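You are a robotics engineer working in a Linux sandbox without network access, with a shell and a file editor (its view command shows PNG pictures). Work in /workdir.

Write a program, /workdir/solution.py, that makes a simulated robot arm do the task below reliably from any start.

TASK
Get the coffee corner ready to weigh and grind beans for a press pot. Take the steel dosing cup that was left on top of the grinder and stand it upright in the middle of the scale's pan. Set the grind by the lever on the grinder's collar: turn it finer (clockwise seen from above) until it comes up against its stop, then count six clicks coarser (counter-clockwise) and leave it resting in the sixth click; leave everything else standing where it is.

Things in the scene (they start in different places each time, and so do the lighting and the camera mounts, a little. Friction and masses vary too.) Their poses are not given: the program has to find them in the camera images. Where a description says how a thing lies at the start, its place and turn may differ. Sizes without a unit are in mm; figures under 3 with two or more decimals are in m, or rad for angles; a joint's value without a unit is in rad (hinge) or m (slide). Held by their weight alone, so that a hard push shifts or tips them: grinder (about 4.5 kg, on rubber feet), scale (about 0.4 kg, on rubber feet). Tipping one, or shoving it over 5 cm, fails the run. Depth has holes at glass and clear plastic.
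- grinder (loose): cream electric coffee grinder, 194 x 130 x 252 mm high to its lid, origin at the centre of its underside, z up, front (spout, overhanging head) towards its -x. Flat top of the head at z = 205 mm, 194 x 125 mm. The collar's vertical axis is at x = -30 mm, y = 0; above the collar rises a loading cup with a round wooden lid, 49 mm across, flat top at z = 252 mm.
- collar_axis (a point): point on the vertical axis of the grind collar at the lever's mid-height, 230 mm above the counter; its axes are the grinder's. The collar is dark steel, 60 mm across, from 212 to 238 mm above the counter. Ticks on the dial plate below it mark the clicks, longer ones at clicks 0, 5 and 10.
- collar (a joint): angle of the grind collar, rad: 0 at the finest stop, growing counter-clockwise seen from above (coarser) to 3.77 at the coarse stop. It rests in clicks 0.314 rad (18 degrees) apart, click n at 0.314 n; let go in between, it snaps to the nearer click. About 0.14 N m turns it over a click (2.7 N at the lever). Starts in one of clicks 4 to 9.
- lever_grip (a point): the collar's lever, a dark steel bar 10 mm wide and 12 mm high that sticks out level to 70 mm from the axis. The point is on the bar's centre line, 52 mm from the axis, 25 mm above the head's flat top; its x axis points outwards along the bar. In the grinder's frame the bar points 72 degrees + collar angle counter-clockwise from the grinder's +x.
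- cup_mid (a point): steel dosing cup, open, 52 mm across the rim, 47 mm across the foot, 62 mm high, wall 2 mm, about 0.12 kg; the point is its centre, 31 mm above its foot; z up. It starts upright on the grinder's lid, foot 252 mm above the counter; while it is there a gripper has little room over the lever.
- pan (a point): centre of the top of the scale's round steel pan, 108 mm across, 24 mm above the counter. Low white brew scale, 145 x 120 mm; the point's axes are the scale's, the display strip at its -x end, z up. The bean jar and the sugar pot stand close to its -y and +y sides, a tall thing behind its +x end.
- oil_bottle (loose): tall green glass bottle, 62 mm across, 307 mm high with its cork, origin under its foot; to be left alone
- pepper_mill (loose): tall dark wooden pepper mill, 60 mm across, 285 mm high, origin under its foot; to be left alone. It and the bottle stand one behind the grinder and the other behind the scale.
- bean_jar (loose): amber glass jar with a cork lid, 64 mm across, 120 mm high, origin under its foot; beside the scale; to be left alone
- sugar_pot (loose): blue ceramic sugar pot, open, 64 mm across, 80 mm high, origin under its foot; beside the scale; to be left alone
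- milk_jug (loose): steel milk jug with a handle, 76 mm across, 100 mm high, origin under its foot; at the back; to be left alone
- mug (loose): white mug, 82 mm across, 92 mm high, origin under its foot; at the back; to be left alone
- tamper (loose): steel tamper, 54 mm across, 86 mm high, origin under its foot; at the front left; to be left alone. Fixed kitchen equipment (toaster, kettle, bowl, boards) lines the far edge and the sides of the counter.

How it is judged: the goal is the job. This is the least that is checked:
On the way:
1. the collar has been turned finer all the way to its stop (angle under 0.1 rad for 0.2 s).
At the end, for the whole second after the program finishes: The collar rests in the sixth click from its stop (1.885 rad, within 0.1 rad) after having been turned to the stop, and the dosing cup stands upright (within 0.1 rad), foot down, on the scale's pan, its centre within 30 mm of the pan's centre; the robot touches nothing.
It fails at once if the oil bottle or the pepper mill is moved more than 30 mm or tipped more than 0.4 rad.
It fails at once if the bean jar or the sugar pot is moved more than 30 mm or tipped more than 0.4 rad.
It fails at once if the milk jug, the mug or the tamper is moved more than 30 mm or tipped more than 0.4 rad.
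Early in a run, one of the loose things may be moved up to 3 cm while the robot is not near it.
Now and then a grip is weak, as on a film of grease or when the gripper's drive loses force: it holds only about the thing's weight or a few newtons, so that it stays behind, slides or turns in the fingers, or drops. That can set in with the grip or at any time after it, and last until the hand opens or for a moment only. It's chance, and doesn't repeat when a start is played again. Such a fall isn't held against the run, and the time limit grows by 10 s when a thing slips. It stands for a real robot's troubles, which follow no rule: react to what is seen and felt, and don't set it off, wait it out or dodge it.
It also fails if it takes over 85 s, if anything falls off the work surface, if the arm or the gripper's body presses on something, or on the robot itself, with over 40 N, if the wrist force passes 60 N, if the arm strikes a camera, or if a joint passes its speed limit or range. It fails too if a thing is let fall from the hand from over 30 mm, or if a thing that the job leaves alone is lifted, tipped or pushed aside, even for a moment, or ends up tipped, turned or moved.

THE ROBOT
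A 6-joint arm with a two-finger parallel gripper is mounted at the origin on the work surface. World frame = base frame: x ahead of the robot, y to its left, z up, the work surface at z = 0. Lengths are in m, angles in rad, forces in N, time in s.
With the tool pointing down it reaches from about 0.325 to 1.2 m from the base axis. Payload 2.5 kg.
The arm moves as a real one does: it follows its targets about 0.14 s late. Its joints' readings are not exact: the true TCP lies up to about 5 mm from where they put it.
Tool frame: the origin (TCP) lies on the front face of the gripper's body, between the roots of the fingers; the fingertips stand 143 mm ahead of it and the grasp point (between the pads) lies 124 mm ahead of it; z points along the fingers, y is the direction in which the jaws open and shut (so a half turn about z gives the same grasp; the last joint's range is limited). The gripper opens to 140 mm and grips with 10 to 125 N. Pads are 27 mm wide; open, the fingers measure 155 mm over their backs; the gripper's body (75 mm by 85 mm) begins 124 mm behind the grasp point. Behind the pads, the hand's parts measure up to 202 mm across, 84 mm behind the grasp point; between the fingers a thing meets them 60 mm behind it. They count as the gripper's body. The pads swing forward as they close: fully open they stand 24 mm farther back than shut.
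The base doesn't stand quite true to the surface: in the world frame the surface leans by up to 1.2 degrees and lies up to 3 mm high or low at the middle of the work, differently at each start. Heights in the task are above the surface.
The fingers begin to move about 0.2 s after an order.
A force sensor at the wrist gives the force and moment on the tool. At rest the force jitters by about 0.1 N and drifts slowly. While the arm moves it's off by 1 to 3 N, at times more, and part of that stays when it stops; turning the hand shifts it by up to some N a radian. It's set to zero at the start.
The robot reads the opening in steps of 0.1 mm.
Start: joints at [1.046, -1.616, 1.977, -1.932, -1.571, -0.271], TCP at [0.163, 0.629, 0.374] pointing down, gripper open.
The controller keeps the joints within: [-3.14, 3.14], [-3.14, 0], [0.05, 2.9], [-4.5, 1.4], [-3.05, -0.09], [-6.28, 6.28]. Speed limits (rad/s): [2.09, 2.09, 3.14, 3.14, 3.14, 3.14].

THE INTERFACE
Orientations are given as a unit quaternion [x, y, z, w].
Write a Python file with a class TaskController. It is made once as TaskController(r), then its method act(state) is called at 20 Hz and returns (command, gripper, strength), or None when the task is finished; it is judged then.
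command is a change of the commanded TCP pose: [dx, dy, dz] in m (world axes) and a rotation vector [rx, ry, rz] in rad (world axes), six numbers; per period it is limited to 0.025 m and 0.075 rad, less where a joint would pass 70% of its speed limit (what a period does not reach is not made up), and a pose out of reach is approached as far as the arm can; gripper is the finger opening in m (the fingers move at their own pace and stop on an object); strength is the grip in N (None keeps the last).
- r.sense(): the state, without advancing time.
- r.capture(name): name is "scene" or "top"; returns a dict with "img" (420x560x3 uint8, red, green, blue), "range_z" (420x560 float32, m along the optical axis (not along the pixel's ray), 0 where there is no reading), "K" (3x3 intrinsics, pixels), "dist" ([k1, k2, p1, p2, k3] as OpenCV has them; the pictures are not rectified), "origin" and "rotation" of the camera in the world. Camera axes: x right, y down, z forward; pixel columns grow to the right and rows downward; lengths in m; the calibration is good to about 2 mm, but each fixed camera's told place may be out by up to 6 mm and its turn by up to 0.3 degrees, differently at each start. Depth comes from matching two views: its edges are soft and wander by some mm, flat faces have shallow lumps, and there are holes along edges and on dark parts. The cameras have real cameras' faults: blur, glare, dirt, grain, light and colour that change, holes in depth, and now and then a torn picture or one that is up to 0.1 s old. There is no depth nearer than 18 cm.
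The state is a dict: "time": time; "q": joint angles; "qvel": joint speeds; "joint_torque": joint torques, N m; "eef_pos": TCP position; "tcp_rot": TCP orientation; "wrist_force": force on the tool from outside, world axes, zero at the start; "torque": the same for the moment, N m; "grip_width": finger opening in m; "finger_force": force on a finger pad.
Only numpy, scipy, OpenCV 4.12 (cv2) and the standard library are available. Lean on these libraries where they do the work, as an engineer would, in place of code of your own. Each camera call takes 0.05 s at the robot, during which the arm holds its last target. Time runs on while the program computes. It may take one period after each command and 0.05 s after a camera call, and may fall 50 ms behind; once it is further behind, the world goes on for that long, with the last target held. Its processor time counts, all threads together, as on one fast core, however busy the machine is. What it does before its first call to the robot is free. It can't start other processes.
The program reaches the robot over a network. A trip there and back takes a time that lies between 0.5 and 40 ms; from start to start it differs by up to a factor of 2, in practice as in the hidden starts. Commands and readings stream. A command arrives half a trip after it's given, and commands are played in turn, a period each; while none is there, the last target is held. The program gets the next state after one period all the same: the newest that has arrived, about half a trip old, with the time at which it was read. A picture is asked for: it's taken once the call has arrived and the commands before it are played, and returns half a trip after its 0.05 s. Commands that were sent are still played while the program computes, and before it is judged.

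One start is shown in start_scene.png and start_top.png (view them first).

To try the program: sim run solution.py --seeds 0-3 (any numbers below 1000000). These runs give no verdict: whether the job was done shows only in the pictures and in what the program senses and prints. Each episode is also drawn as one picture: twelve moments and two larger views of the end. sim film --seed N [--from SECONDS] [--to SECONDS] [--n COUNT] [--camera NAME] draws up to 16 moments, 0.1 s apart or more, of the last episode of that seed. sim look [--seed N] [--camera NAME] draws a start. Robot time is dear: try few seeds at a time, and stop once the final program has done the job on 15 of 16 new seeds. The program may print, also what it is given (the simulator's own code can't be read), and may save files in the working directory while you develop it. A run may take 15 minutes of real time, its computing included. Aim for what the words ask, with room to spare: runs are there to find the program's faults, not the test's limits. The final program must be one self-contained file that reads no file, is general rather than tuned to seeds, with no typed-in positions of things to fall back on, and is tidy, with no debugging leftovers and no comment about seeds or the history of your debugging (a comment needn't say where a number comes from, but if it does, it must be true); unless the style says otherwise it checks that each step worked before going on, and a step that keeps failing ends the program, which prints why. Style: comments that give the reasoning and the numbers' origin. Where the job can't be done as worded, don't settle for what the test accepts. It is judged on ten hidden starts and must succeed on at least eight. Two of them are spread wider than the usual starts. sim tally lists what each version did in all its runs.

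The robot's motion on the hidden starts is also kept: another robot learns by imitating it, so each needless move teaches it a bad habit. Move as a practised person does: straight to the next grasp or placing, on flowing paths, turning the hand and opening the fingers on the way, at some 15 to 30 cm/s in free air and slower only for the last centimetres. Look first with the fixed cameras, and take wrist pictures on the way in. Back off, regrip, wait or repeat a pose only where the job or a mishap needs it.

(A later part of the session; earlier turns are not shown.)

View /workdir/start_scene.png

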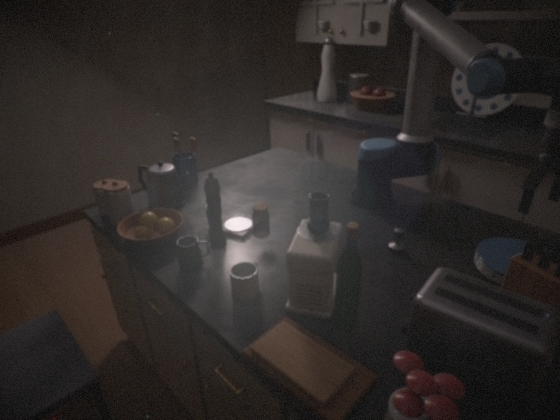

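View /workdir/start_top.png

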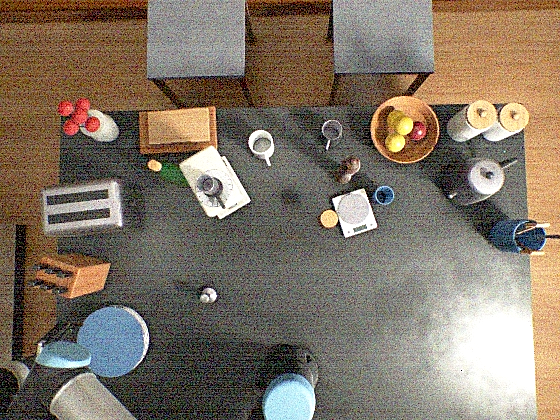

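```bash
cd /workdir && wc -l solution.py && sed -n 1,560p solution.py
```

```bash
cd /workdir && sed -n 560,1200p solution.py
```

```text
1087 solution.py
"""Stand the dosing cup on the scale, then set the grinder to click 6.

All planning is done in the counter frame: the overhead camera's picture of the
world, turned and lowered so that the counter is exactly z = 0. Units: m, rad, N, s.
"""
import itertools
from collections import namedtuple

import cv2
import numpy as np
from scipy import ndimage
from scipy.interpolate import BPoly
from scipy.spatial.transform import Rotation

# Sizes from the task description.
HEAD_SIZE, HEAD_Z = (0.194, 0.125), 0.205
AXIS_X, LID_Z = -0.030, 0.252
STOP_ANGLE, CLICK, GOAL_CLICK = np.radians(72), np.radians(18), 6
SCALE_SIZE, PAN_Z = (0.145, 0.120), 0.024
CUP_RADIUS, CUP_HEIGHT = 0.026, 0.062
TALLEST = 0.307
TIP, PAD_SWING, FULL_OPEN = 0.143, 0.024, 0.140
DT = 0.05

# Measured in overhead pictures.
PAN_X = 0.012           # the pan's centre, ahead of the scale's centre
CAP_HEIGHT = 0.276      # the wrist's end cap, above the TCP when the hand points down
# Where the cap's centre seems to be, fitted to where the fingers met the lever in ten starts:
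CAP_OFFSET = (-0.004, 0.002)    # off the tool axis, in the first joint's axes
CAP_PARALLAX = 0.006            # towards the camera, per unit of the sight line's slope

SPEED, ACCEL = 0.28, 0.55
TOUCH_SPEED = 0.008     # the arm is stiff and 0.14 s late: at this pace a touch peaks near 12 N
TURN_RATE = 1.3         # under the interface's 1.5 rad/s, so that no command is clipped

CUP_OPEN = 0.086        # 17 mm of room on each side of the cup
CUP_RELEASE = 0.072     # the cup is centred by then, and the jar and the pot are close
CUP_GRIP = 15.0         # ample for 1.2 N of cup, which slides before the wrist sees 60 N
CUP_TIP_Z = 0.016       # fingertips above the foot: the rim has 46 mm of pad to slide along

# Measured at the wrist: a click takes 1.2 to 1.6 N m (more when turned fast), not the 0.14 N m
# described, and the grinder's feet slip at about 1.5 N m, or under a 10 N push on the lever.
# So the lever is gripped hard and twisted, slowly, while the hand presses down on it.
LEVER_RADIUS = 0.055    # the 27 mm pads lie wholly on the bar, 11 mm from the collar
LEVER_TIP_Z = 0.218     # fingertips 6 mm under the bar, 13 mm over the head
LEVER_OPEN = 0.034
LEVER_GRIP = 80.0       # across a 27 mm pad this holds a couple of 2.1 N m
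PRESS = 16.0             # adds a third to the grinder's weight, and so to its feet's friction
CLICK_RATE = 1.3        # clicks per second
CREEP_RATE = 0.45

UP = np.array([0.0, 0.0, 1.0])
MIDDLE = np.array([0.6, 0.0, 0.0])      # pivot between the world and the counter frame


Cup = namedtuple("Cup", "centre axis")  # the axis points from the foot to the rim


class Mishap(Exception):
    """A step went wrong; look again and retry."""


class Failed(Exception):
    """A step that cannot be put right; ends the program."""


def unit(angle):
    return np.stack([np.cos(angle), np.sin(angle)], -1)


def rot2(angle):
    return np.column_stack([unit(angle), unit(angle + np.pi / 2)])


def wrap(angle, period=2 * np.pi):
    return (angle + period / 2) % period - period / 2


def norm(v):
    return np.linalg.norm(v, axis=-1)


def at_height(xy, z):
    return np.concatenate([xy, np.full(np.shape(xy)[:-1] + (1,), z)], -1)


def grid(centre, half, cell):
    """Points on a rectangular lattice around `centre`, as an array [i, j, xy]."""
    n = np.round(np.broadcast_to(half, 2) / cell).astype(int)
    return np.moveaxis(np.mgrid[-n[0]:n[0] + 1, -n[1]:n[1] + 1], 0, -1) * cell + centre


def hand_down(yaw):
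    return Rotation.from_euler("ZX", np.stack(np.broadcast_arrays(yaw, np.pi), -1))


def upright(xy, foot):
    return Cup(at_height(xy, foot + CUP_HEIGHT / 2), UP)


def yaw_of(rot):
    x = rot.apply([1, 0, 0])
    return np.arctan2(x[1], x[0])


def tip_length(width):
    """TCP to fingertips. The pads ride on links, so they fall back about quadratically."""
    return TIP - PAD_SWING * (width / FULL_OPEN) ** 2


# ------------------------------------------------------------------ cameras

class Camera:
    """A fixed camera, posed in the counter frame by a plane fit to its own depth."""

    def __init__(self, shot):
        self.K, self.dist = shot["K"], shot["dist"]
        h, w = shot["range_z"].shape
        pixels = np.dstack(np.meshgrid(np.arange(w), np.arange(h))).astype(np.float32)
        flat = cv2.undistortPoints(pixels.reshape(-1, 1, 2), self.K, self.dist)
        self.rays = at_height(flat.reshape(h, w, 2), 1).astype(np.float32)
        self.R = Rotation.from_quat(shot["rotation"]).as_matrix()
        self.origin = np.asarray(shot["origin"], float)

        p = self.cloud(shot["range_z"])[::4, ::4].reshape(-1, 3) - MIDDLE
        p = p[(np.abs(p) < (0.33, 0.5, 0.03)).all(1)]
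        basis, keep = at_height(p[:, :2], 1), np.ones(len(p), bool)
        for tolerance in (0.012, 0.006, 0.004, 0.004):
            plane = np.linalg.lstsq(basis[keep], p[keep, 2], rcond=None)[0]
            keep = np.abs(basis @ plane - p[:, 2]) < tolerance
        self.tilt = Rotation.from_rotvec([plane[1], -plane[0], 0])
        self.level = plane[2]
        self.origin = self.tilt.inv().apply(self.origin - MIDDLE - self.level * UP) + MIDDLE
        self.R = self.tilt.inv().as_matrix() @ self.R

    def cloud(self, depth):
        depth = np.where(depth > 0, depth, np.nan).astype(np.float32)
        return (self.rays * depth[..., None]) @ self.R.T.astype(np.float32) + self.origin.astype(np.float32)

    def project(self, points):
        """Column, row and depth of counter-frame points (the tangential terms are negligible)."""
        x, y, z = np.moveaxis((points - self.origin) @ self.R, -1, 0)
        x, y = x / z, y / z
        r2 = x * x + y * y
        gain = 1 + r2 * (self.dist[0] + r2 * (self.dist[1] + r2 * self.dist[4]))
        return self.K[0, 0] * x * gain + self.K[0, 2], self.K[1, 1] * y * gain + self.K[1, 2], z


class View:
    """One or more pictures of a still scene, averaged."""

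    def __init__(self, camera, shots):
        self.camera = camera
        depths = np.array([s["range_z"] for s in shots])
        self.depth = depths.sum(0) / np.maximum((depths > 0).sum(0), 1).astype(np.float32)
        self.points = camera.cloud(self.depth)
        self.height = self.points[..., 2]
        grey = np.mean([cv2.cvtColor(s["img"], cv2.COLOR_RGB2GRAY) for s in shots], 0, dtype=np.float32)
        self.grey = cv2.GaussianBlur(grey, (0, 0), 0.6)

    def sample(self, image, points, order=1):
        col, row, _ = self.camera.project(points)
        return ndimage.map_coordinates(image, [row, col], order=order, mode="nearest")

    def filled_height(self):
        """The height image, with small holes closed from their neighbours."""
        valid = np.isfinite(self.height)
        known = np.where(valid, self.height, 0)
        near = cv2.blur(known, (5, 5)) / np.maximum(cv2.blur(valid.astype(np.float32), (5, 5)), 1e-3)
        return np.where(valid, known, near)

    def visible(self, points):
        """The share of `points` that nothing stands in front of."""
        return np.mean(~(self.sample(self.height, points, 0) > points[..., 2] + 0.07))

    def without_robot(self, tcp):
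        """Mask of the pixels that show neither the arm, which is above everything, nor the hand."""
        robot = (self.height > TALLEST + 0.025) | (
            (norm(self.points[..., :2] - tcp[:2]) < 0.11) & (self.height > tcp[2] - TIP - 0.01))
        return cv2.dilate(robot.astype(np.uint8), np.ones((7, 7))) == 0


# --------------------------------------------------------------- perception

def match_plate(view, size, z, tolerance, centre, reach, yaws, cell):
    """Best (score, centre, yaw) for a level rectangle at height z with lower ground around it.

    Holes and anything higher count neither for nor against, so glare and the arm do no harm.
    """
    evidence = np.select([view.height < z - tolerance, view.height < z + tolerance], [-1.0, 1.0], 0.0)
    border = 0.016
    local = grid((0, 0), np.hypot(*size) / 2 + border, cell)
    n = len(local) // 2
    places = grid(centre, np.add(reach, n * cell), cell)
    seen = view.sample(evidence, at_height(places, z)).astype(np.float32)
    fits = []
    for yaw in yaws:
        outside = (np.abs(local @ rot2(yaw)) - np.divide(size, 2)).max(-1)
        # The outline fixes the pose, so the inside is given less weight.
        template = np.clip(-outside / cell, -1, 1) * np.select([outside < -border, outside < border], [0.3, 1], 0)
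        score = cv2.matchTemplate(seen, template.astype(np.float32), cv2.TM_CCORR) / np.abs(template).sum()
        i, j = np.unravel_index(score.argmax(), score.shape)
        fits.append((score[i, j], places[i + n, j + n], yaw))
    return max(fits, key=lambda fit: fit[0])


def find_plate(view, size, z, tolerance, near=None):
    """Coarse, then fine search: over the whole counter, or around the pose `near`."""
    if near is None:
        coarse = MIDDLE[:2], (0.32, 0.50), np.radians(np.arange(-80, 81, 10))
    else:
        coarse = near[0], 0.04, near[1] + np.radians(np.arange(-20, 21, 10))
    _, centre, yaw = match_plate(view, size, z, tolerance, *coarse, 0.008)
    return match_plate(view, size, z, tolerance, centre, 0.012, yaw + np.radians(np.arange(-8, 9)), 0.002)


class Grinder:
    """The grinder's pose. Depth finds it; the picture's edges, which don't wander, refine it."""

    def __init__(self, view, near=None):
        self.score, centre, yaw = find_plate(view, HEAD_SIZE, HEAD_Z, 0.015, near and (near.centre, near.yaw))
        half = np.divide(HEAD_SIZE, 2) - 0.002      # checked against the collar: the edge shows 2 mm in
        edge, normal = [], []
        for n in np.array([(1, 0), (-1, 0), (0, 1), (0, -1)]):
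            # A side that faces the camera is as bright as the top and shows no edge.
            if ((view.camera.origin[:2] - centre) @ rot2(yaw) - n * half) @ n < 0.02:
                edge.append(n * half + np.outer(np.linspace(-1, 1, 21), n[::-1] * (half - 0.015)))
                normal.append(np.tile(n, (21, 1)))
        edge, step = np.vstack(edge), 0.0025 * np.vstack(normal)
        shifts = grid((0, 0), 0.005, 0.001).reshape(-1, 2)
        fits = []
        for trial in yaw + np.radians(np.arange(-3.5, 3.6, 0.5)):
            inner, outer = (view.sample(view.grey, at_height(centre + shifts[:, None] + p @ rot2(trial).T, HEAD_Z))
                            for p in (edge - step, edge + step))
            # The small pull to the depth fit decides where the picture is washed out.
            contrast = (inner - outer).mean(1) - 0.2 * (norm(shifts) / 0.001) ** 2
            fits.append((contrast.max(), centre + shifts[contrast.argmax()], trial))
        _, self.centre, self.yaw = max(fits, key=lambda fit: fit[0])

    @property
    def axis(self):
        return self.centre + AXIS_X * unit(self.yaw)

    def direction(self, clicks):
        return self.yaw + STOP_ANGLE + CLICK * clicks

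    def read_lever(self, view):
        """The lever's setting in clicks, or None if it can't be seen: a dark ridge on the head."""
        clicks = np.arange(-0.5, 12.5, 0.05)
        angle = self.direction(clicks)
        bar = self.axis + unit(angle)[:, None] * np.arange(0.040, 0.067, 0.003)[:, None]
        across = unit(angle + np.pi / 2)[:, None]

        def beside(image, offset):
            return [view.sample(image, at_height(bar + across * s, 0.233)) for s in (offset, -offset)]

        height = np.clip(view.filled_height(), HEAD_Z, 0.24)
        dark = (np.minimum(*beside(view.grey, 0.010)) - np.mean(beside(view.grey, 0.002), 0)).mean(1)
        ridge = (beside(height, 0)[0] - np.maximum(*beside(height, 0.014))).mean(1)
        # A clear lever is about 100 grey levels darker and 20 mm higher than its surroundings.
        score = dark / 100 + ridge / 0.020
        best = score.argmax()
        clear = view.visible(at_height(bar[best], 0.236)) > 0.7
        return clicks[best] if score[best] > 0.6 and clear else None


def cup_on_lid(view, axis):
    """The cup on the grinder's lid, from the centre of its outline; or None."""
    height, centre = view.filled_height(), axis
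    for _ in range(2):
        places = grid(centre, 0.05, 0.002)
        above = view.sample(height, at_height(places, LID_Z + CUP_HEIGHT / 2)) - LID_Z
        inside = norm(places - centre) < 0.047
        if np.sum(inside & (above > 0.014) & (above < 0.08)) < 40:
            return None
        # The collar's top is 14 mm under the lid and must not count.
        weight = np.clip((above + 0.014) / 0.012, 0, 1) * inside
        centre = (places * weight[..., None]).sum((0, 1)) / weight.sum()
    return upright(centre, LID_Z)


def cup_elsewhere(view, obstacles, tcp, likely):
    """A cup-sized thing that the map doesn't have, upright, lying or upside down; or None.

    Of several, the one nearer to the place `likely` is favoured.
    """
    points, cells = obstacles.cells(view.points[view.without_robot(tcp) & (view.height > -0.01)])
    rise = points[:, 2] - np.maximum(ndimage.grey_dilation(obstacles.height, 3), 0.005)[cells]
    new = (rise > 0.008) & (rise < 0.07)
    mask = np.zeros(obstacles.SHAPE, np.float32)
    mask[cells[0][new], cells[1][new]] = 1
    # Depth blurs an upright cup's thin wall to a faint, broken ring. In any attitude the cup
    # fills a ring of its own radius and leaves a wider one empty.
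    radius = norm(grid((0, 0), 0.06, obstacles.CELL))
    wall, outside = np.abs(radius - 0.022) < 0.005, np.abs(radius - 0.054) < 0.006
    score = cv2.filter2D(cv2.dilate(mask, np.ones((3, 3))), -1, wall / wall.sum() - outside / outside.sum())
    print('cupscore', score.max().round(2)) #DBG
    if score.max() < 0.75:      # cups score 0.85 to 1 in trials, edge noise up to 0.73
        return None
    places = obstacles.PLACES[score >= 0.75]
    rough = places[np.argmax(score[score >= 0.75] - 0.3 * norm(places - likely))]
    outline = points[new & (norm(points[:, :2] - rough) < 0.045), :2]
    centre = np.mean(cv2.boxPoints(cv2.minAreaRect(outline * 1000)), 0) / 1000
    # The map holds the highest readings, about 3 mm above the true surface.
    floor = max(np.median(obstacles.height[obstacles.around(centre, 0.02)]) - 0.003, 0)
    near = points[norm(points[:, :2] - centre) < 0.024] - at_height(centre, floor)
    middle = near[norm(near[:, :2]) < 0.014, 2]
    if len(middle) < 10:
        return None
    # Its middle is hollow when it stands, 62 mm high when upside down and 50 mm when it lies.
    if np.percentile(middle, 25) < 0.03:
        return upright(centre, floor)
    if np.median(middle) > 0.056:
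        return Cup(upright(centre, floor).centre, -UP)
    # A lying cup is curved across its axis and straight along it, rising 5 mm towards the rim.
    x, y, z = near[near[:, 2] > 0.03].T
    fit = np.linalg.lstsq(np.column_stack([x * x, 2 * x * y, y * y, x, y, x ** 0]), z, rcond=None)[0]
    curvature, directions = np.linalg.eigh([fit[:2], fit[1:3]])
    axis = directions[:, 1]
    print('lying', axis, axis @ fit[3:5], curvature) #DBG
    # A 25 mm radius gives -20 per m. Anything else is no free cup: it may be inside the pot.
    if curvature[0] > -12:
        return None
    return Cup(at_height(centre, floor + 0.025), at_height(axis * np.copysign(1, axis @ fit[3:5]), 0))


def find_shift(before, after, centre, radius, low, high):
    """How far the thing in the given upright cylinder has slid between two pairs of views.

    Its earlier surface points are tried at each shift: they score where the new depth agrees,
    lose where the camera now sees through them, and are neutral where they are hidden.
    """
    shifts = at_height(grid((0, 0), 0.036, 0.002).reshape(-1, 2), 0)
    score = np.zeros(len(shifts))
    for old, new in zip(before, after):
        points = old.points[(old.height > low) & (old.height < high)]
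        points = points[norm(points[:, :2] - centre) < radius]
        points = points[np.random.default_rng(0).permutation(len(points))[:200]]
        col, row, depth = new.camera.project(points + shifts[:, None])
        seen = ndimage.map_coordinates(new.depth, [row, col], order=0)
        gap = (seen - depth) / 0.008
        score += np.where(gap > 0, 2 * np.exp(-gap ** 2 / 2) - 1, np.exp(-gap ** 2 / 2)).sum(1)
    best = score.argmax()
    gain = score[best] - score[len(shifts) // 2]
    if gain > 10: print('shift', shifts[best], round(score[best]), round(gain)) #DBG
    return shifts[best, :2] if gain > 25 and norm(shifts[best]) > 0.006 else np.zeros(2)


def find_cap(view, expected):
    """Centre of the wrist's end cap, a nearly level disc some 85 mm across, or None."""
    points = view.points[np.abs(view.height - expected[2]) < 0.03] - expected
    points = points[norm(points[:, :2]) < 0.065]
    core = points[norm(points[:, :2]) < 0.022]
    if len(core) < 200:
        return None
    plane = np.linalg.lstsq(at_height(core[:, :2], 1), core[:, 2], rcond=None)[0]
    face = points[np.abs(at_height(points[:, :2], 1) @ plane - points[:, 2]) < 0.004, :2]
    # The hull closes glare holes; the opening drops stray points on the neighbouring link.
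    mask = np.zeros((70, 70), np.uint8)
    mask[tuple((face / 0.002 + 35).astype(int).T)] = 1
    mask = cv2.morphologyEx(mask, cv2.MORPH_OPEN, np.ones((3, 3), np.uint8))
    if not mask.any():
        return None
    hull = cv2.moments(cv2.convexHull(cv2.findNonZero(mask)))
    diameter = 0.004 * np.sqrt(hull["m00"] / np.pi)
    if not 0.070 < diameter < 0.095:
        return None
    centre = (np.array([hull["m01"], hull["m10"]]) / hull["m00"] - 34.5) * 0.002
    return expected + at_height(centre, at_height(centre, 1) @ plane)


# ----------------------------------------------------------------- planning

class Obstacles:
    """A height map of the counter, and the distance to it from any point."""

    CELL, CORNER, SHAPE = 0.006, np.array([0.05, -0.78]), (170, 260)
    PLACES = np.moveaxis(np.indices(SHAPE), 0, -1) * CELL + CORNER
    LAYER, LAYERS, FAR = 0.01, 42, 0.09

    def __init__(self, height=None):
        self.height = np.zeros(self.SHAPE, np.float32) if height is None else height
        self.field = None

    def cells(self, points):
        """Those of `points` that lie over the map and off the robot's base, and their indices."""
        cells = np.round((points[:, :2] - self.CORNER) / self.CELL).astype(int)
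        inside = ((cells >= 0) & (cells < self.SHAPE)).all(1) & (norm(points[:, :2]) > 0.29)
        return points[inside], tuple(cells[inside].T)

    def around(self, xy, radius):
        return norm(self.PLACES - xy) < radius

    def with_views(self, views, tcp, axis):
        """This map brought up to date, without the robot and the cup over the collar's `axis`."""
        # What the overhead camera now sees through has been moved; what is hidden is kept.
        gone = views[0].sample(views[0].height, np.dstack([self.PLACES, self.height]), 0) < self.height - 0.02
        height = np.where(gone, 0, self.height)
        # The scene camera is the less exact one; it only backs up the tall things.
        for view, lowest in zip(views, (0.012, 0.27)):
            keep = (view.without_robot(tcp) & (view.height > lowest)).astype(np.uint8)
            points, cells = self.cells(view.points[cv2.morphologyEx(keep, cv2.MORPH_OPEN, np.ones((3, 3))) > 0])
            np.maximum.at(height, cells, points[:, 2])
        height[self.around(axis, 0.065) & (height > 0.24)] = HEAD_Z
        height[self.around(axis, 0.03)] = LID_Z
        return Obstacles(height)

    def solid(self):
        """The heights with whatever is tall widened to a bottle, of which only the cork has depth."""
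        disc = cv2.getStructuringElement(cv2.MORPH_ELLIPSE, (7, 7))
        return np.maximum(self.height, cv2.dilate(self.height * (self.height > 0.27), disc))

    def with_cup(self, cup):
        top = self.around(cup.centre[:2], 0.032) * np.float32(cup.centre[2] + CUP_HEIGHT / 2)
        return Obstacles(np.maximum(self.height, top))

    def distance(self, points):
        if self.field is None:
            # Distances within each level first, then combined with those of the levels below.
            solid = self.solid()
            flat = np.array([cv2.distanceTransform((solid < k * self.LAYER).astype(np.uint8), cv2.DIST_L2, 3)
                             for k in range(self.LAYERS)])
            flat = np.minimum(flat, self.FAR / self.CELL) ** 2 * self.CELL ** 2
            self.field = flat.copy()
            for k in range(1, round(self.FAR / self.LAYER)):
                np.minimum(self.field[k:], flat[:-k] + (k * self.LAYER) ** 2, out=self.field[k:])
            self.field = np.sqrt(self.field)
        x, y = np.moveaxis((points[..., :2] - self.CORNER) / self.CELL, -1, 0)
        return ndimage.map_coordinates(self.field, [points[..., 2] / self.LAYER, x, y], order=1, mode="nearest")


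def hand_spheres(width, cup_ahead=None):
    """The hand as spheres (x, y, z, radius) in the tool frame, with the cup if it is held."""
    tip, half = tip_length(width), width / 2
    finger = [(half + 0.004, tip - 0.012, 0.012), (half + 0.004, tip - 0.036, 0.013),
              (half + 0.013, tip - 0.070, 0.020), (half / 2 + 0.040, 0.025, 0.022), (0.045, -0.010, 0.022)]
    spheres = [(0, side * y, z, r) for y, z, r in finger for side in (-1, 1)]
    spheres += [(0, 0, z, 0.048) for z in (-0.04, -0.11, -0.18, -0.24)]
    if cup_ahead is not None:
        spheres.append((0, 0, cup_ahead + 0.006, 0.034))
    return np.array(spheres)


def ease(x):
    x = np.clip(x, 0, 1)
    return x * x * (3 - 2 * x)


class Path:
    """Hand poses along a line of points; the hand turns between the distances `turn` from the ends."""

    def __init__(self, points, rot0, rot1, turn=(0, 0)):
        s = np.r_[0, np.cumsum(norm(np.diff(points, axis=0)))]
        self.s, self.points, self.length = s, points, s[-1]
        self.rot0, self.turn = rot0, (rot1 * rot0.inv()).as_rotvec()
        self.window = turn[0], max(self.length - sum(turn), 1e-3)

    def turned(self, s):
        return ease((s - self.window[0]) / self.window[1])

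    def pose(self, s):
        position = np.stack([np.interp(s, self.s, axis) for axis in self.points.T], -1)
        return position, Rotation.from_rotvec(np.multiply.outer(self.turned(s), self.turn)) * self.rot0


def arm_joints(positions, rots):
    """The wrist's centre, the bend before it and the forearm's end, for each hand pose.

    The offsets are a UR10e's, which fit this arm's start pose and its pictures.
    """
    forward = rots.apply(UP)
    wrist = positions - 0.22 * forward
    skew = np.arcsin(0.174 / np.maximum(norm(wrist[:, :2]), 0.18))
    left = at_height(unit(np.arctan2(wrist[:, 1], wrist[:, 0]) - skew + np.pi / 2), 0)
    link = np.cross(left, forward)
    bend = wrist + 0.12 * link / norm(link)[..., None]
    return wrist, bend, bend - 0.15 * left


def clearance(obstacles, positions, rots, spheres):
    """The least gap between the hand or wrist and the map, for each pose."""
    centres = positions[:, None] + spheres[:, :3] @ rots.as_matrix().transpose(0, 2, 1)
    hand = (obstacles.distance(centres) - spheres[:, 3]).min(1)
    wrist, bend, forearm = arm_joints(positions, rots)
    links = obstacles.distance(np.linspace(bend, forearm, 3)).min(0) - 0.05
    # The arm can't bring its wrist nearer than 0.325 m to the base's axis.
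    return np.minimum.reduce([hand, links, norm(wrist[:, :2]) - 0.325])


def sight_gap(eye, place, positions):
    """How widely the arm, hand down at each of `positions`, misses `place` as seen from `eye`."""
    wrist, bend, forearm = arm_joints(positions, hand_down(0))
    elbow = at_height(0.15 * forearm[:, :2], 0.78)      # over the base, an upper arm's length up
    chain = [positions - 0.1 * UP, wrist + 0.03 * UP, bend, forearm, elbow]
    parts = np.concatenate([np.linspace(a, b, 6) for a, b in zip(chain, chain[1:])]) - eye
    scale = (place[2] - eye[2]) / parts[..., 2]
    return (norm(eye + parts * scale[..., None] - place) - 0.055 * scale).min(0)


def plan(obstacles, start, goal, spheres, leave, arrive):
    """A short, smooth path between two poses that keeps 35 mm from everything where it can.

    It starts with the straight move `leave` and ends with the straight move `arrive`; between
    them is a Bezier curve, the best of a family with different handles and bulges.
    """
    a, b = start[0] + leave, goal[0] - arrive
    side = np.cross(UP, b - a)
    side /= max(norm(side), 1e-6)
    out, back = leave / norm(leave), -arrive / norm(arrive)
    t, best = np.linspace(0, 1, 60), (np.inf, None, None)
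    for h0, h1, bulge, rise in itertools.product((0.04, 0.12), (0.05, 0.14, 0.26), (0, -0.13, 0.13, -0.28, 0.28),
                                                 (0, 0.14)):
        p1, p3 = a + out * h0, b + back * h1
        control = np.array([a, p1, (p1 + p3) / 2 + side * bulge + UP * rise, p3, b])
        points = np.vstack([start[0], BPoly(control[:, None], [0, 1])(t), goal[0]])
        path = Path(points, start[1], goal[1], (norm(leave), norm(arrive)))
        if path.length >= best[0]:
            continue
        positions, rots = path.pose(np.linspace(norm(leave), path.length - norm(arrive), 30))
        gap = clearance(obstacles, positions, rots, spheres)
        cost = path.length * (1 + np.mean((np.maximum(0.035 - gap, 0) / 0.012) ** 2))
        if cost < best[0]:
            best = cost, path, gap.min()
            dbg = h0, h1, bulge, rise, gap.round(3)[::3] #DBG
    return best[1]


# --------------------------------------------------------------- controller

class ClickFeeler:
    """Reads clicks and the stop from the torque on the collar, both taken along the way of turning.

    Measured: before a click the torque climbs by about 2.5 N m per click's width, to 0.7 N m or
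    more, and then collapses; at the stop it climbs by over 15 N m per width. The stop has to be
    told by that slope, since a torque clearly above a click's would turn the whole grinder.
    """

    def __init__(self):
        self.clicks, self.climb = [], []
        self.peaks = [] #DBG

    def loaded(self):
        return len(self.climb) > 1

    def update(self, place, torque):
        peak = max((t for _, t in self.climb), default=0)
        if peak > 0.5 and torque < 0.45 * peak:
            self.clicks.append(place)
            self.peaks.append(peak) #DBG
            self.climb = []
        elif torque > 0.3 or peak > 0.5:
            self.climb.append((place, torque))
        else:
            self.climb = [(place, torque)]

    def at_stop(self):
        if len(self.climb) < 3 or self.climb[-1][1] < 0.9:
            return False
        travel, rise = np.subtract(self.climb[-1], self.climb[0])
        self.why = round(travel, 3), round(rise, 2) #DBG
```

```text
        self.why = round(travel, 3), round(rise, 2) #DBG
        return rise > 6 * travel or travel > 0.9     # no click holds out for that long


class TaskController:
    """Runs the job as a generator: each `yield` is one control period."""

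    def __init__(self, r):
        self.r = r
        self.state = None
        self.cameras = {}
        self.speed, self.width, self.grip = 0.0, FULL_OPEN, CUP_GRIP
        self.mapped = self.calibrated = self.stop_reached = False
        self.steps = self.job()

    def act(self, state):
        self.state = state
        try:
            return next(self.steps, None)
        except Failed as reason:
            print(f"Stopped at {state['time']:.1f} s: {reason}")
            return None

    # ---- the arm

    def to_counter(self, position, rot):
        back = self.tilt.inv()
        return back.apply(position - MIDDLE - self.offset) + MIDDLE, back * rot

    def measured(self):
        return self.to_counter(self.state["eef_pos"], Rotation.from_quat(self.state["tcp_rot"]))

    def step(self, position=None, rot=None):
        """The command that takes the target to the given pose; by default, holds it."""
        position = self.position if position is None else position
        rot = self.rot if rot is None else rot
        move, turn = position - self.position, (rot * self.rot.inv()).as_rotvec()
        self.position, self.rot, self.speed = position, rot, norm(move) / DT
        return np.r_[self.tilt.apply(move), self.tilt.apply(turn)], self.width, self.grip

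    def hold(self, seconds):
        for _ in range(round(seconds / DT)):
            yield self.step()

    def follow(self, path, end_speed=0.0, slow=(0.0, SPEED), interrupt=None):
        """Run along a path, the last slow[0] of it at slow[1]. Returns True if interrupted."""
        s = np.linspace(0, path.length, 200)
        ds = s[1]
        tangent = np.gradient(path.pose(s)[0], ds, axis=0)
        bend = ndimage.uniform_filter1d(norm(np.gradient(tangent, ds, axis=0)), 9)
        turning = np.gradient(path.turned(s), ds) * norm(path.turn)
        limit = np.minimum.reduce([np.where(s >= path.length - slow[0], slow[1], SPEED),
                                   np.sqrt(1.5 * ACCEL / (bend + 1e-6)), TURN_RATE / (turning + 1e-6)])
        limit[-1] = end_speed
        for i in range(len(s) - 2, -1, -1):
            limit[i] = min(limit[i], np.sqrt(limit[i + 1] ** 2 + 2 * ACCEL * ds))
        done = 0.0
        while done < path.length:
            if interrupt and interrupt(done):
                return True
            allowed = np.interp([done, done + self.speed * DT / 2], s, limit).min()
            done = min(done + DT * max(min(self.speed + ACCEL * DT, allowed), TOUCH_SPEED), path.length)
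            yield self.step(*path.pose(done))
        self.speed = end_speed
        return False

    def line(self, *points):
        return Path(np.array([self.position, *points]), self.rot, self.rot)

    def route(self, goal, leave, arrive, spheres=None, obstacles=None):
        return plan(obstacles or self.obstacles, (self.position, self.rot), goal,
                    hand_spheres(self.width) if spheres is None else spheres, leave, arrive)

    def halt(self):
        """Stop on contact. The target runs 0.14 s ahead of the arm, so take that lead back."""
        here = self.measured()[0]
        for position in np.linspace(self.position, here, 2 + int(norm(here - self.position) / 0.02))[1:]:
            yield self.step(position)
        self.speed = 0.0

    def brake(self):
        """Stop within four periods along the present direction of travel."""
        lead = self.position - self.measured()[0]
        stride = lead / max(norm(lead), 1e-6) * self.speed * DT
        for share in (0.75, 0.5, 0.25, 0):
            yield self.step(self.position + share * stride)

    def fingers(self, width):
        """Order an opening and wait until the fingers have stopped."""
        self.width = width
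        yield from self.hold(0.25)
        for _ in range(30):
            last = self.state["grip_width"]
            yield self.step()
            if abs(self.state["grip_width"] - last) < 0.0005:
                break

    def force(self):
        return self.tilt.inv().apply(self.state["wrist_force"])

    def bump_guard(self, threshold):
        """A test for a sudden upward push; the baseline follows the sensor's slow errors."""
        history = []

        def bumped(_done):
            history.append(self.force()[2])
            return history[-1] - np.median(history[-16:]) > threshold
        return bumped

    # ---- looking

    def look(self, count=1, names=("top", "scene")):
        views = []
        for name in names:
            shots = [self.r.capture(name) for _ in range(count)]
            if name not in self.cameras:
                self.cameras[name] = Camera(shots[0])
            views.append(View(self.cameras[name], shots))
        self.state = self.r.sense()
        return views

    def survey(self):
        """Find everything, and the counter frame, before the arm moves. Returns the cup."""
        for _ in range(3):
            self.first = self.look(2)
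            top = self.first[0]
            self.grinder = Grinder(top)
            score, centre, yaw = find_plate(top, SCALE_SIZE, PAN_Z - 0.002, 0.011)
            self.pan = centre + PAN_X * unit(yaw)
            cup = cup_on_lid(top, self.grinder.axis)
            self.clicks = self.grinder.read_lever(top)
            if min(score, self.grinder.score) > 0.45 and cup is not None and self.clicks is not None:
                break
        else:
            raise Failed("the grinder with its lever and cup, or the scale, is not to be seen")
        print('survey', self.grinder.centre, self.grinder.yaw, self.clicks, cup.centre[:2] - self.grinder.axis, self.pan, yaw) #DBG
        self.pan_first, self.grinder_first = self.pan, self.grinder.centre
        # The counter lies within 3 mm of z = 0, which is better than the camera can tell.
        self.tilt, self.offset = top.camera.tilt, np.clip(top.camera.level, -0.002, 0.002) * UP
        self.position, self.rot = self.measured()
        self.obstacles = Obstacles().with_views(self.first, self.position, self.grinder.axis)
        return cup

    def calibrate(self, top):
        """Camera and arm can disagree by over 10 mm; seeing the arm itself removes most of that."""
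        position, rot = self.measured()
        expected = position - rot.apply(CAP_HEIGHT * UP)
        sight = top.camera.origin - expected
        expected[:2] += rot2(self.state["q"][0]) @ CAP_OFFSET + CAP_PARALLAX * sight[:2] / sight[2]
        cap = find_cap(top, expected)
        if cap is not None and norm(cap - expected) < 0.022:
            print('calib', ((cap - expected) * 1e3).round(1), self.offset, self.state['q'][0]) #DBG
            self.offset = self.offset - self.tilt.apply(cap - expected)
            self.position = self.position + cap - expected
            self.calibrated = True

    def track_grinder(self, views):
        """Fit the grinder afresh if the overhead camera sees it, else follow its shift."""
        old = self.grinder
        head = grid((0, 0), np.divide(HEAD_SIZE, 2), 0.02) @ rot2(old.yaw).T + old.centre
        if views[0].visible(at_height(head, HEAD_Z + 0.03)) > 0.8:
            new = Grinder(views[0], old)
            print('regr', new.score, new.centre - old.centre, np.degrees(new.yaw - old.yaw).round(1)) #DBG
            if new.score > 0.45:
                self.grinder = new
                return
        old.centre = self.grinder_first + find_shift(self.first, views, self.grinder_first, 0.12, 0.12, 0.24)

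    def track_scale(self, views):
        self.pan = self.pan_first + find_shift(self.first, views, self.pan_first, 0.085, 0.014, 0.032)

    def withdraw(self, *places):
        """Lift the open hand and draw it back, until the overhead camera sees each (place, radius)."""
        eye = self.cameras["top"].origin
        z = max(self.position[2] + 0.06, TALLEST + TIP + 0.02)
        spots = at_height(grid(self.position[:2], 0.36, 0.02).reshape(-1, 2), z)
        spots = spots[(norm(spots[:, :2]) > 0.37) & (norm(spots[:, :2]) < 0.8) & (spots[:, 0] > 0.2)]
        gap = np.min([sight_gap(eye, place, spots) - radius for place, radius in places], 0)
        goal = spots[np.argmax(np.minimum(gap, 0) - 0.05 * norm(spots - self.position))]
        leave = self.rot.apply(-0.035 * UP)
        yield from self.follow(self.route((goal, hand_down(yaw_of(self.rot))), leave,
                                          0.02 * (goal - self.position - leave) + 1e-4 * UP))
        yield from self.hold(0.15)

    # ---- the cup

    def best_pose(self, positions, rots, width, penalty=0.0):
        """Of several hand poses, the one with the most room, or None; little moving breaks a tie."""
        def room(spheres):
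            return np.min([clearance(self.obstacles, positions - rots.apply(back * UP), rots, spheres)
                           for back in (0, 0.03, 0.06)], 0)

        spheres = hand_spheres(width)
        possible = room(spheres) > -0.005           # the spheres and the map both err on the fat side
        if not possible.any():
            return None
        # The fingertips are equally near the support in all poses, so they are left out of the
        # ranking. Room beyond 30 mm is worth nothing, and the first 12 mm count threefold.
        gap = room(spheres[2:])
        merit = np.minimum(gap, 0.03) + 2 * np.minimum(gap, 0.012) - penalty
        merit -= 0.004 * (rots * self.rot.inv()).magnitude() + 0.01 * norm(positions - self.position)
        best = np.argmax(np.where(possible, merit, -np.inf))
        print('room', gap[best].round(3), np.broadcast_to(penalty, gap.shape)[best]) #DBG
        return positions[best], rots[best]

    def pose_above(self, xy, foot, width, leeway=0.0):
        """The hand pose that holds, from above, a cup standing at `xy` on the height `foot`.

        Only where it is tight may the place be changed, by `leeway`.
        """
        shifts = np.vstack([(0, 0), leeway * unit(np.radians(np.arange(0, 360, 45)))])
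        yaws = yaw_of(self.rot) + np.radians(np.arange(-90, 90, 7.5))
        shifts, yaws = np.repeat(shifts, len(yaws), 0), np.tile(yaws, len(shifts))
        positions = at_height(xy + shifts, foot + CUP_TIP_Z + tip_length(2 * CUP_RADIUS))
        pose = self.best_pose(positions, hand_down(yaws), width, penalty=1.5 * norm(shifts))
        if pose is None:
            raise Failed("there is no room for the hand above the cup's place")
        return pose

    def pose_on_pan(self):
        return self.pose_above(self.pan, PAN_Z, CUP_RELEASE, leeway=0.008)

    def holding(self):
        return 0.043 < self.state["grip_width"] < 0.055

    def approach(self, cup, grasp, seen):
        """Bring the open fingers around the cup. Just short of it, look whether it has moved."""
        self.width = CUP_OPEN
        position, rot = grasp
        forward = rot.apply(UP)
        hover = position - 0.063 * forward          # fingertips 20 mm short of the cup
        yield from self.follow(self.route((hover, rot), 0.004 * UP, 0.008 * forward,
                                          obstacles=self.obstacles.with_cup(cup)))
        yield from self.hold(0.15)
        views = self.look()
        if not self.calibrated and forward[2] < -0.99:
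            self.calibrate(views[0])
        shift = find_shift(seen, views, cup.centre[:2], 0.08 if cup.centre[2] > LID_Z else 0.045,
                           max(cup.centre[2] - 0.09, 0.014), cup.centre[2] + 0.035)
        if cup.centre[2] > LID_Z:
            self.grinder.centre = self.grinder.centre + shift
        shift = at_height(shift, 0)
        if norm(self.measured()[0] - self.position) > 0.004:    # the arm fell short of its target
            self.position, self.rot = self.measured()
        path = Path(np.array([self.position, hover + shift + 0.012 * forward, position + shift]), self.rot, rot)
        if (yield from self.follow(path, slow=(0.06, 0.12), interrupt=self.bump_guard(6))):
            yield from self.halt()
            raise Mishap("a finger came down on something beside the cup")

    def carry(self, goal, cup_ahead):
        """Grip the cup, `cup_ahead` in front of the TCP, carry it to `goal` and set it down by feel."""
        short = goal[0] + 0.003 * UP
        # The first 50 mm are straight up: a cup that slides from the pads then stays where it stood.
        path = self.route((short, goal[1]), 0.05 * UP, -0.04 * UP, hand_spheres(2 * CUP_RADIUS, cup_ahead))
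        yield from self.fingers(0.0)
        print('grip', self.state['time'], self.state['grip_width'], self.state['finger_force']) #DBG
        if not self.holding():
            raise Mishap("the fingers missed the cup")
        bumped = self.bump_guard(5)

        def watch(done):
            # A cup that has slid down the pads lands early, by up to their length.
            return not self.holding() or (bumped(done) and done > path.length - 0.06)

        if not (yield from self.follow(path, TOUCH_SPEED, slow=(0.014, 0.045), interrupt=watch)):
            yield from self.follow(self.line(short - 0.015 * UP), slow=(1, TOUCH_SPEED),
                                   interrupt=self.bump_guard(2))
        print('touch', self.state['time'], self.measured()[0] - goal[0]) #DBG
        if not self.holding():
            yield from self.brake()
            raise Mishap("the cup slipped out of the fingers")
        yield from self.halt()
        self.width = CUP_RELEASE
        yield self.step()

    def to_pan(self, cup, seen):
        """Take an upright cup to the pan. Pictures are taken while the fingers close and open."""
        self.grip = CUP_GRIP
        foot = cup.centre[2] - CUP_HEIGHT / 2
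        position, rot = self.pose_above(cup.centre[:2], foot, CUP_OPEN)
        if foot > HEAD_Z + 0.03:
            # On the lid any yaw is free, so take the one that the pan will need.
            rot = self.pose_on_pan()[1]
        yield from self.approach(cup, (position, rot), seen)
        self.width = 0.0
        yield self.step()
        views = self.look()
        self.track_scale(views)
        if not self.mapped:
            self.obstacles = self.obstacles.with_views(views, self.position, self.grinder.axis)
            self.mapped = True
        yield from self.carry(self.pose_on_pan(), tip_length(2 * CUP_RADIUS) + CUP_TIP_Z - CUP_HEIGHT / 2)
        self.track_grinder(self.look())
        yield from self.fingers(CUP_RELEASE)

    def right_cup(self, cup, seen):
        """Bring a fallen cup one step nearer to upright, on a free spot. Returns its new axis.

        The hand takes it leaning one way and puts it down leaning the other, a quarter turn
        about the jaws' axis: that stands a lying cup up, and lays an upside-down one on its side.
        A lying cup with no room for a leaning hand is first taken from above into the open.
        """
        self.grip = 3 * CUP_GRIP                    # the pads must also keep it from swivelling
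        ahead = tip_length(2 * CUP_RADIUS) - 0.014  # the leaning pads' corners clear the counter
        lying = abs(cup.axis[2]) < 0.5
        headings = [np.arctan2(-cup.axis[1], -cup.axis[0])] if lying else np.radians(np.arange(0, 360, 20))

        def leaning(*degrees):
            """Hands that lean by these angles, fingers towards the headings, either way round."""
            angles = itertools.product(headings, np.pi - np.radians(degrees), (0, np.pi))
            return Rotation.from_euler("ZYZ", list(angles))

        def best_grasp(rots):
            return self.best_pose(cup.centre + 0.003 * UP - rots.apply(ahead * UP), rots, CUP_OPEN)

        spots, cells = self.obstacles.cells(at_height(grid(MIDDLE[:2], (0.16, 0.4), 0.04).reshape(-1, 2), 0))
        spots = spots[ndimage.distance_transform_edt(self.obstacles.solid() == 0)[cells] * Obstacles.CELL > 0.07]
        spins = Rotation.from_euler("z", np.tile(np.radians(np.arange(-120, 121, 30)), len(spots)))
        spots = np.repeat(spots, len(spins) // len(spots), 0)
        if grasp := best_grasp(leaning(35, 45, 55)):
            jaws = np.cross(grasp[1].apply(UP), -UP)
            rots = spins * Rotation.from_rotvec(jaws / norm(jaws) * np.pi / 2) * grasp[1]
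            spots = spots + UP * (CUP_HEIGHT / 2 if lying else CUP_RADIUS)
        elif lying and (grasp := best_grasp(leaning(0))):
            spots, later = spots + UP * CUP_RADIUS, spins * leaning(45)[0]
            gap = clearance(self.obstacles, spots - later.apply(ahead * UP), later, hand_spheres(CUP_OPEN)[4:])
            roomy = gap >= min(0.03, gap.max())
            spots, rots = spots[roomy], spins[roomy] * grasp[1]
        goal = grasp and self.best_pose(spots + 0.003 * UP - rots.apply(ahead * UP), rots, CUP_OPEN)
        if not goal:
            raise Failed("there is no room for the hand around the fallen cup")
        yield from self.approach(cup, grasp, seen)
        yield from self.carry(goal, ahead)
        yield from self.fingers(CUP_RELEASE)
        return (goal[1] * grasp[1].inv()).apply(cup.axis)

    def find_cup(self):
        """After a mishap: get out of the picture and find the cup, once it has come to rest."""
        self.width = max(self.width, CUP_RELEASE)
        if 0.043 < self.state["grip_width"] < 0.06:     # it may still be between the fingers
            yield from self.fingers(self.width)
        lost = at_height(self.position[:2], max(self.position[2] - 0.25, 0))
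        yield from self.withdraw((lost, 0.15))
        for aside in (False, True):
            if aside:
                goal = at_height(0.48 * unit(np.radians(70)), self.position[2])
                yield from self.follow(self.route((goal, self.rot), 0.002 * UP, -0.002 * UP))
            last = None
            for _ in range(12):
                views = self.look(4, ("top",)) + self.look(1, ("scene",))
                on_lid = cup_on_lid(views[0], self.grinder.axis)
                cup = on_lid or cup_elsewhere(views[0], self.obstacles, self.position, lost[:2])
                print('found', self.state['time'], cup) #DBG
                if cup is None:
                    break
                if on_lid is not None or (last is not None and norm(cup.centre - last.centre) < 0.003):
                    return cup, views
                last = cup
                yield from self.hold(0.2)
        raise Failed("the cup is not to be seen at rest in the open")

    def on_pan(self, cup):
        return cup.axis[2] > 0.9 and norm(cup.centre - upright(self.pan, PAN_Z).centre) < 0.022

    def place_cup(self, cup, seen):
        """Get the cup onto the pan from wherever the views `seen` show it."""
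        for _ in range(6):
            axis = None
            try:
                if cup.axis[2] > 0.9:
                    return (yield from self.to_pan(cup, seen))
                axis = yield from self.right_cup(cup, seen)
            except Mishap as mishap:
                print(f"{self.state['time']:.1f} s: {mishap}")
            cup, seen = yield from self.find_cup()
            if self.on_pan(cup):
                return
            # The taper is hard to see, so trust the way the cup was laid down.
            if axis is not None and abs(cup.axis[2]) < 0.5 and axis @ cup.axis < -0.5:
                cup = Cup(cup.centre, -cup.axis)
        raise Failed("the cup could not be put on the pan in six tries")

    # ---- the lever

    def lever_pose(self):
        """The hand on the lever at `setting` (in clicks), twisted ahead of it by `twist`."""
        angle = self.grinder.direction(self.setting)
        position = at_height(self.grinder.axis + LEVER_RADIUS * unit(angle), LEVER_TIP_Z + TIP)
        return position + self.give, hand_down(angle + self.flip + self.twist)

    def felt(self):
        """The setting the lagging hand has reached, the force on it, and the torque on the collar."""
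        setting = self.setting + wrap(yaw_of(self.measured()[1]) - yaw_of(self.rot)) / CLICK
        force = self.force() - self.zero[:3]
        across = unit(self.grinder.direction(setting) + np.pi / 2)
        return setting, force, -(self.state["torque"][2] - self.zero[3] + LEVER_RADIUS * force[:2] @ across)

    def comply(self, press, softness=0.0004):
        """One period on the lever's arc, giving way to sideways force at `softness` m/s per N."""
        error = self.felt()[1] - press * UP
        self.give = self.give + np.clip(error * (softness, softness, 0.0001), -0.012, 0.012) * DT
        self.give[2] = max(self.give[2], -0.005)    # pads that slip must not sink onto the head
        return self.step(*self.lever_pose())

    def reach_lever(self):
        self.setting, self.give, self.twist = max(round(self.clicks), 0), np.zeros(3), 0.0
        # A half turn of the hand gives the same grip: take the nearer one.
        self.flip = np.pi * round((yaw_of(self.rot) - self.grinder.direction(self.setting)) / np.pi)
        path = self.route(self.lever_pose(), 0.055 * UP, -0.03 * UP, hand_spheres(0.05))
        bumped = self.bump_guard(6)

        def watch(done):
            if done > 0.06:                         # clear of the cup
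                self.width = LEVER_OPEN
            return bumped(done) and done > path.length - 0.06
        if (yield from self.follow(path, slow=(0.02, 0.05), interrupt=watch)):
            yield from self.halt()
            raise Mishap("a finger came down on the lever")

    def grip_lever(self):
        """Close slowly, so that the hand can centre itself on the bar, then squeeze."""
        self.grip, self.width = LEVER_GRIP, 0.022
        readings = []
        for _ in range(5):
            yield self.step()
            self.width -= 0.001
            readings.append(np.r_[self.force(), self.state["torque"][2]])
        self.zero = np.mean(readings[2:], 0)
        for _ in range(13):
            self.width -= 0.001
            yield self.comply(0, 0.0012)
        self.width = 0.0
        for _ in range(5):
            yield self.comply(PRESS)
        print('gripped', self.state['time'], self.state['grip_width'], self.state['finger_force'], 'give t %.1f' % (1e3 * self.give[:2] @ unit(self.grinder.direction(self.setting) + np.pi / 2)), unit(self.grinder.direction(self.setting) + np.pi / 2)) #DBG
        if self.state["grip_width"] < 0.002:
            raise Mishap("the fingers missed the lever")

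    def turn_lever(self, way, rate, feeler):
        """One period of turning (way: +1 coarser, -1 finer), watching the grip and the load."""
        setting, force, torque = self.felt()
        feeler.update(way * setting, way * torque)
        if self.state["grip_width"] > 0.011 or self.state["finger_force"] < LEVER_GRIP / 3:
            raise Mishap("the grip on the lever gave way")
        if norm(force[:2]) > 28 or abs(force[2]) > 45 or abs(torque) > 2.6:
            raise Mishap("the lever is jammed")
        self.rate = min(self.rate + 0.35, rate)
        self.setting += way * self.rate * DT
        # The soft pads pass the couple on only when twisted by about 2 degrees.
        self.twist += np.clip(way * 0.035 - self.twist, -0.01, 0.01)
        return self.comply(PRESS)

    def turn_to_stop(self):
        """Turn finer until the stop is felt, creeping from just before where the camera puts it."""
        feeler, self.rate = ClickFeeler(), 0.0
        while not feeler.at_stop():
            if self.setting < -1.3:
                raise Mishap("the collar's stop was not felt")
            yield self.turn_lever(-1, CREEP_RATE if self.setting < 0.35 else CLICK_RATE, feeler)
        self.setting = self.felt()[0]
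        print('stop', self.state['time'], self.setting, np.round(feeler.clicks, 2), np.round(feeler.peaks, 2), feeler.why, self.give) #DBG
        self.stop_reached = True
        yield self.comply(PRESS)

    def count_clicks(self, way, count):
        """Turn over `count` clicks and come to rest in the last notch."""
        feeler, self.rate = ClickFeeler(), 0.0
        goal = way * self.setting + count - 0.1     # the twist makes up the last tenth
        while True:
            # Should the grinder have turned a little with the lever, the last click comes late.
            if feeler.clicks and feeler.clicks[-1] > goal - 0.9:
                end = max(goal, feeler.clicks[-1] + 0.3)
            else:
                end = goal + (0.6 if feeler.loaded() else 0)
            left = end - way * self.setting
            if left < 0.01:
                break
            yield self.turn_lever(way, min(CLICK_RATE, left / DT, np.sqrt(0.1 + 6 * left)), feeler)
        print('done', self.state['time'], self.setting, np.round(feeler.clicks, 2), np.round(feeler.peaks, 2), self.give, self.felt()) #DBG
        if len(feeler.clicks) != count:
            raise Mishap(f"{len(feeler.clicks)} clicks were felt instead of {count}")

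    def set_grind(self):
        """To the stop and six clicks back; after a mishap, carry on from the click that is seen."""
        try:
            yield from self.reach_lever()
            yield from self.grip_lever()
            if not self.stop_reached:
                yield from self.turn_to_stop()
                yield from self.count_clicks(1, GOAL_CLICK)
            else:
                missing = GOAL_CLICK - self.setting     # if none, the grip alone has seated it
                yield from self.count_clicks(np.sign(missing), abs(missing))
        except Mishap as mishap:
            print(f"{self.state['time']:.1f} s: {mishap}")
        yield from self.fingers(LEVER_OPEN)

    # ---- the job

    def job(self):
        cup = self.survey()
        yield from self.place_cup(cup, self.first)
        grind_set = False
        for attempt in range(5):
            if not grind_set:
                yield from self.set_grind()
            yield from self.withdraw((at_height(self.grinder.axis, HEAD_Z), 0.09),
                                     (at_height(self.pan, PAN_Z), 0.07))
            views = self.look(2)
            self.track_grinder(views)
            self.track_scale(views)
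            self.clicks = self.grinder.read_lever(views[0])
            if self.clicks is None:
                raise Failed("the lever is not to be seen")
            # The camera reads to about 0.2 of a click. A lever that looks unseated is taken once more.
            grind_set = self.stop_reached and abs(self.clicks - GOAL_CLICK) < (0.5 if attempt else 0.3)
            cup = cup_elsewhere(views[0], self.obstacles, self.position, self.pan)
            print('end', self.clicks, cup, self.pan) #DBG
            if cup is None or not self.on_pan(cup):
                cup, seen = yield from self.find_cup()
                if not self.on_pan(cup):
                    yield from self.place_cup(cup, seen)
                    continue
            if grind_set:
                print(f"Done: the lever reads {self.clicks:.1f} clicks and the cup stands "
                      f"{1000 * norm(cup.centre[:2] - self.pan):.0f} mm from the pan's centre.")
                return
        raise Failed("the grind or the cup is still wrong after five rounds")
```

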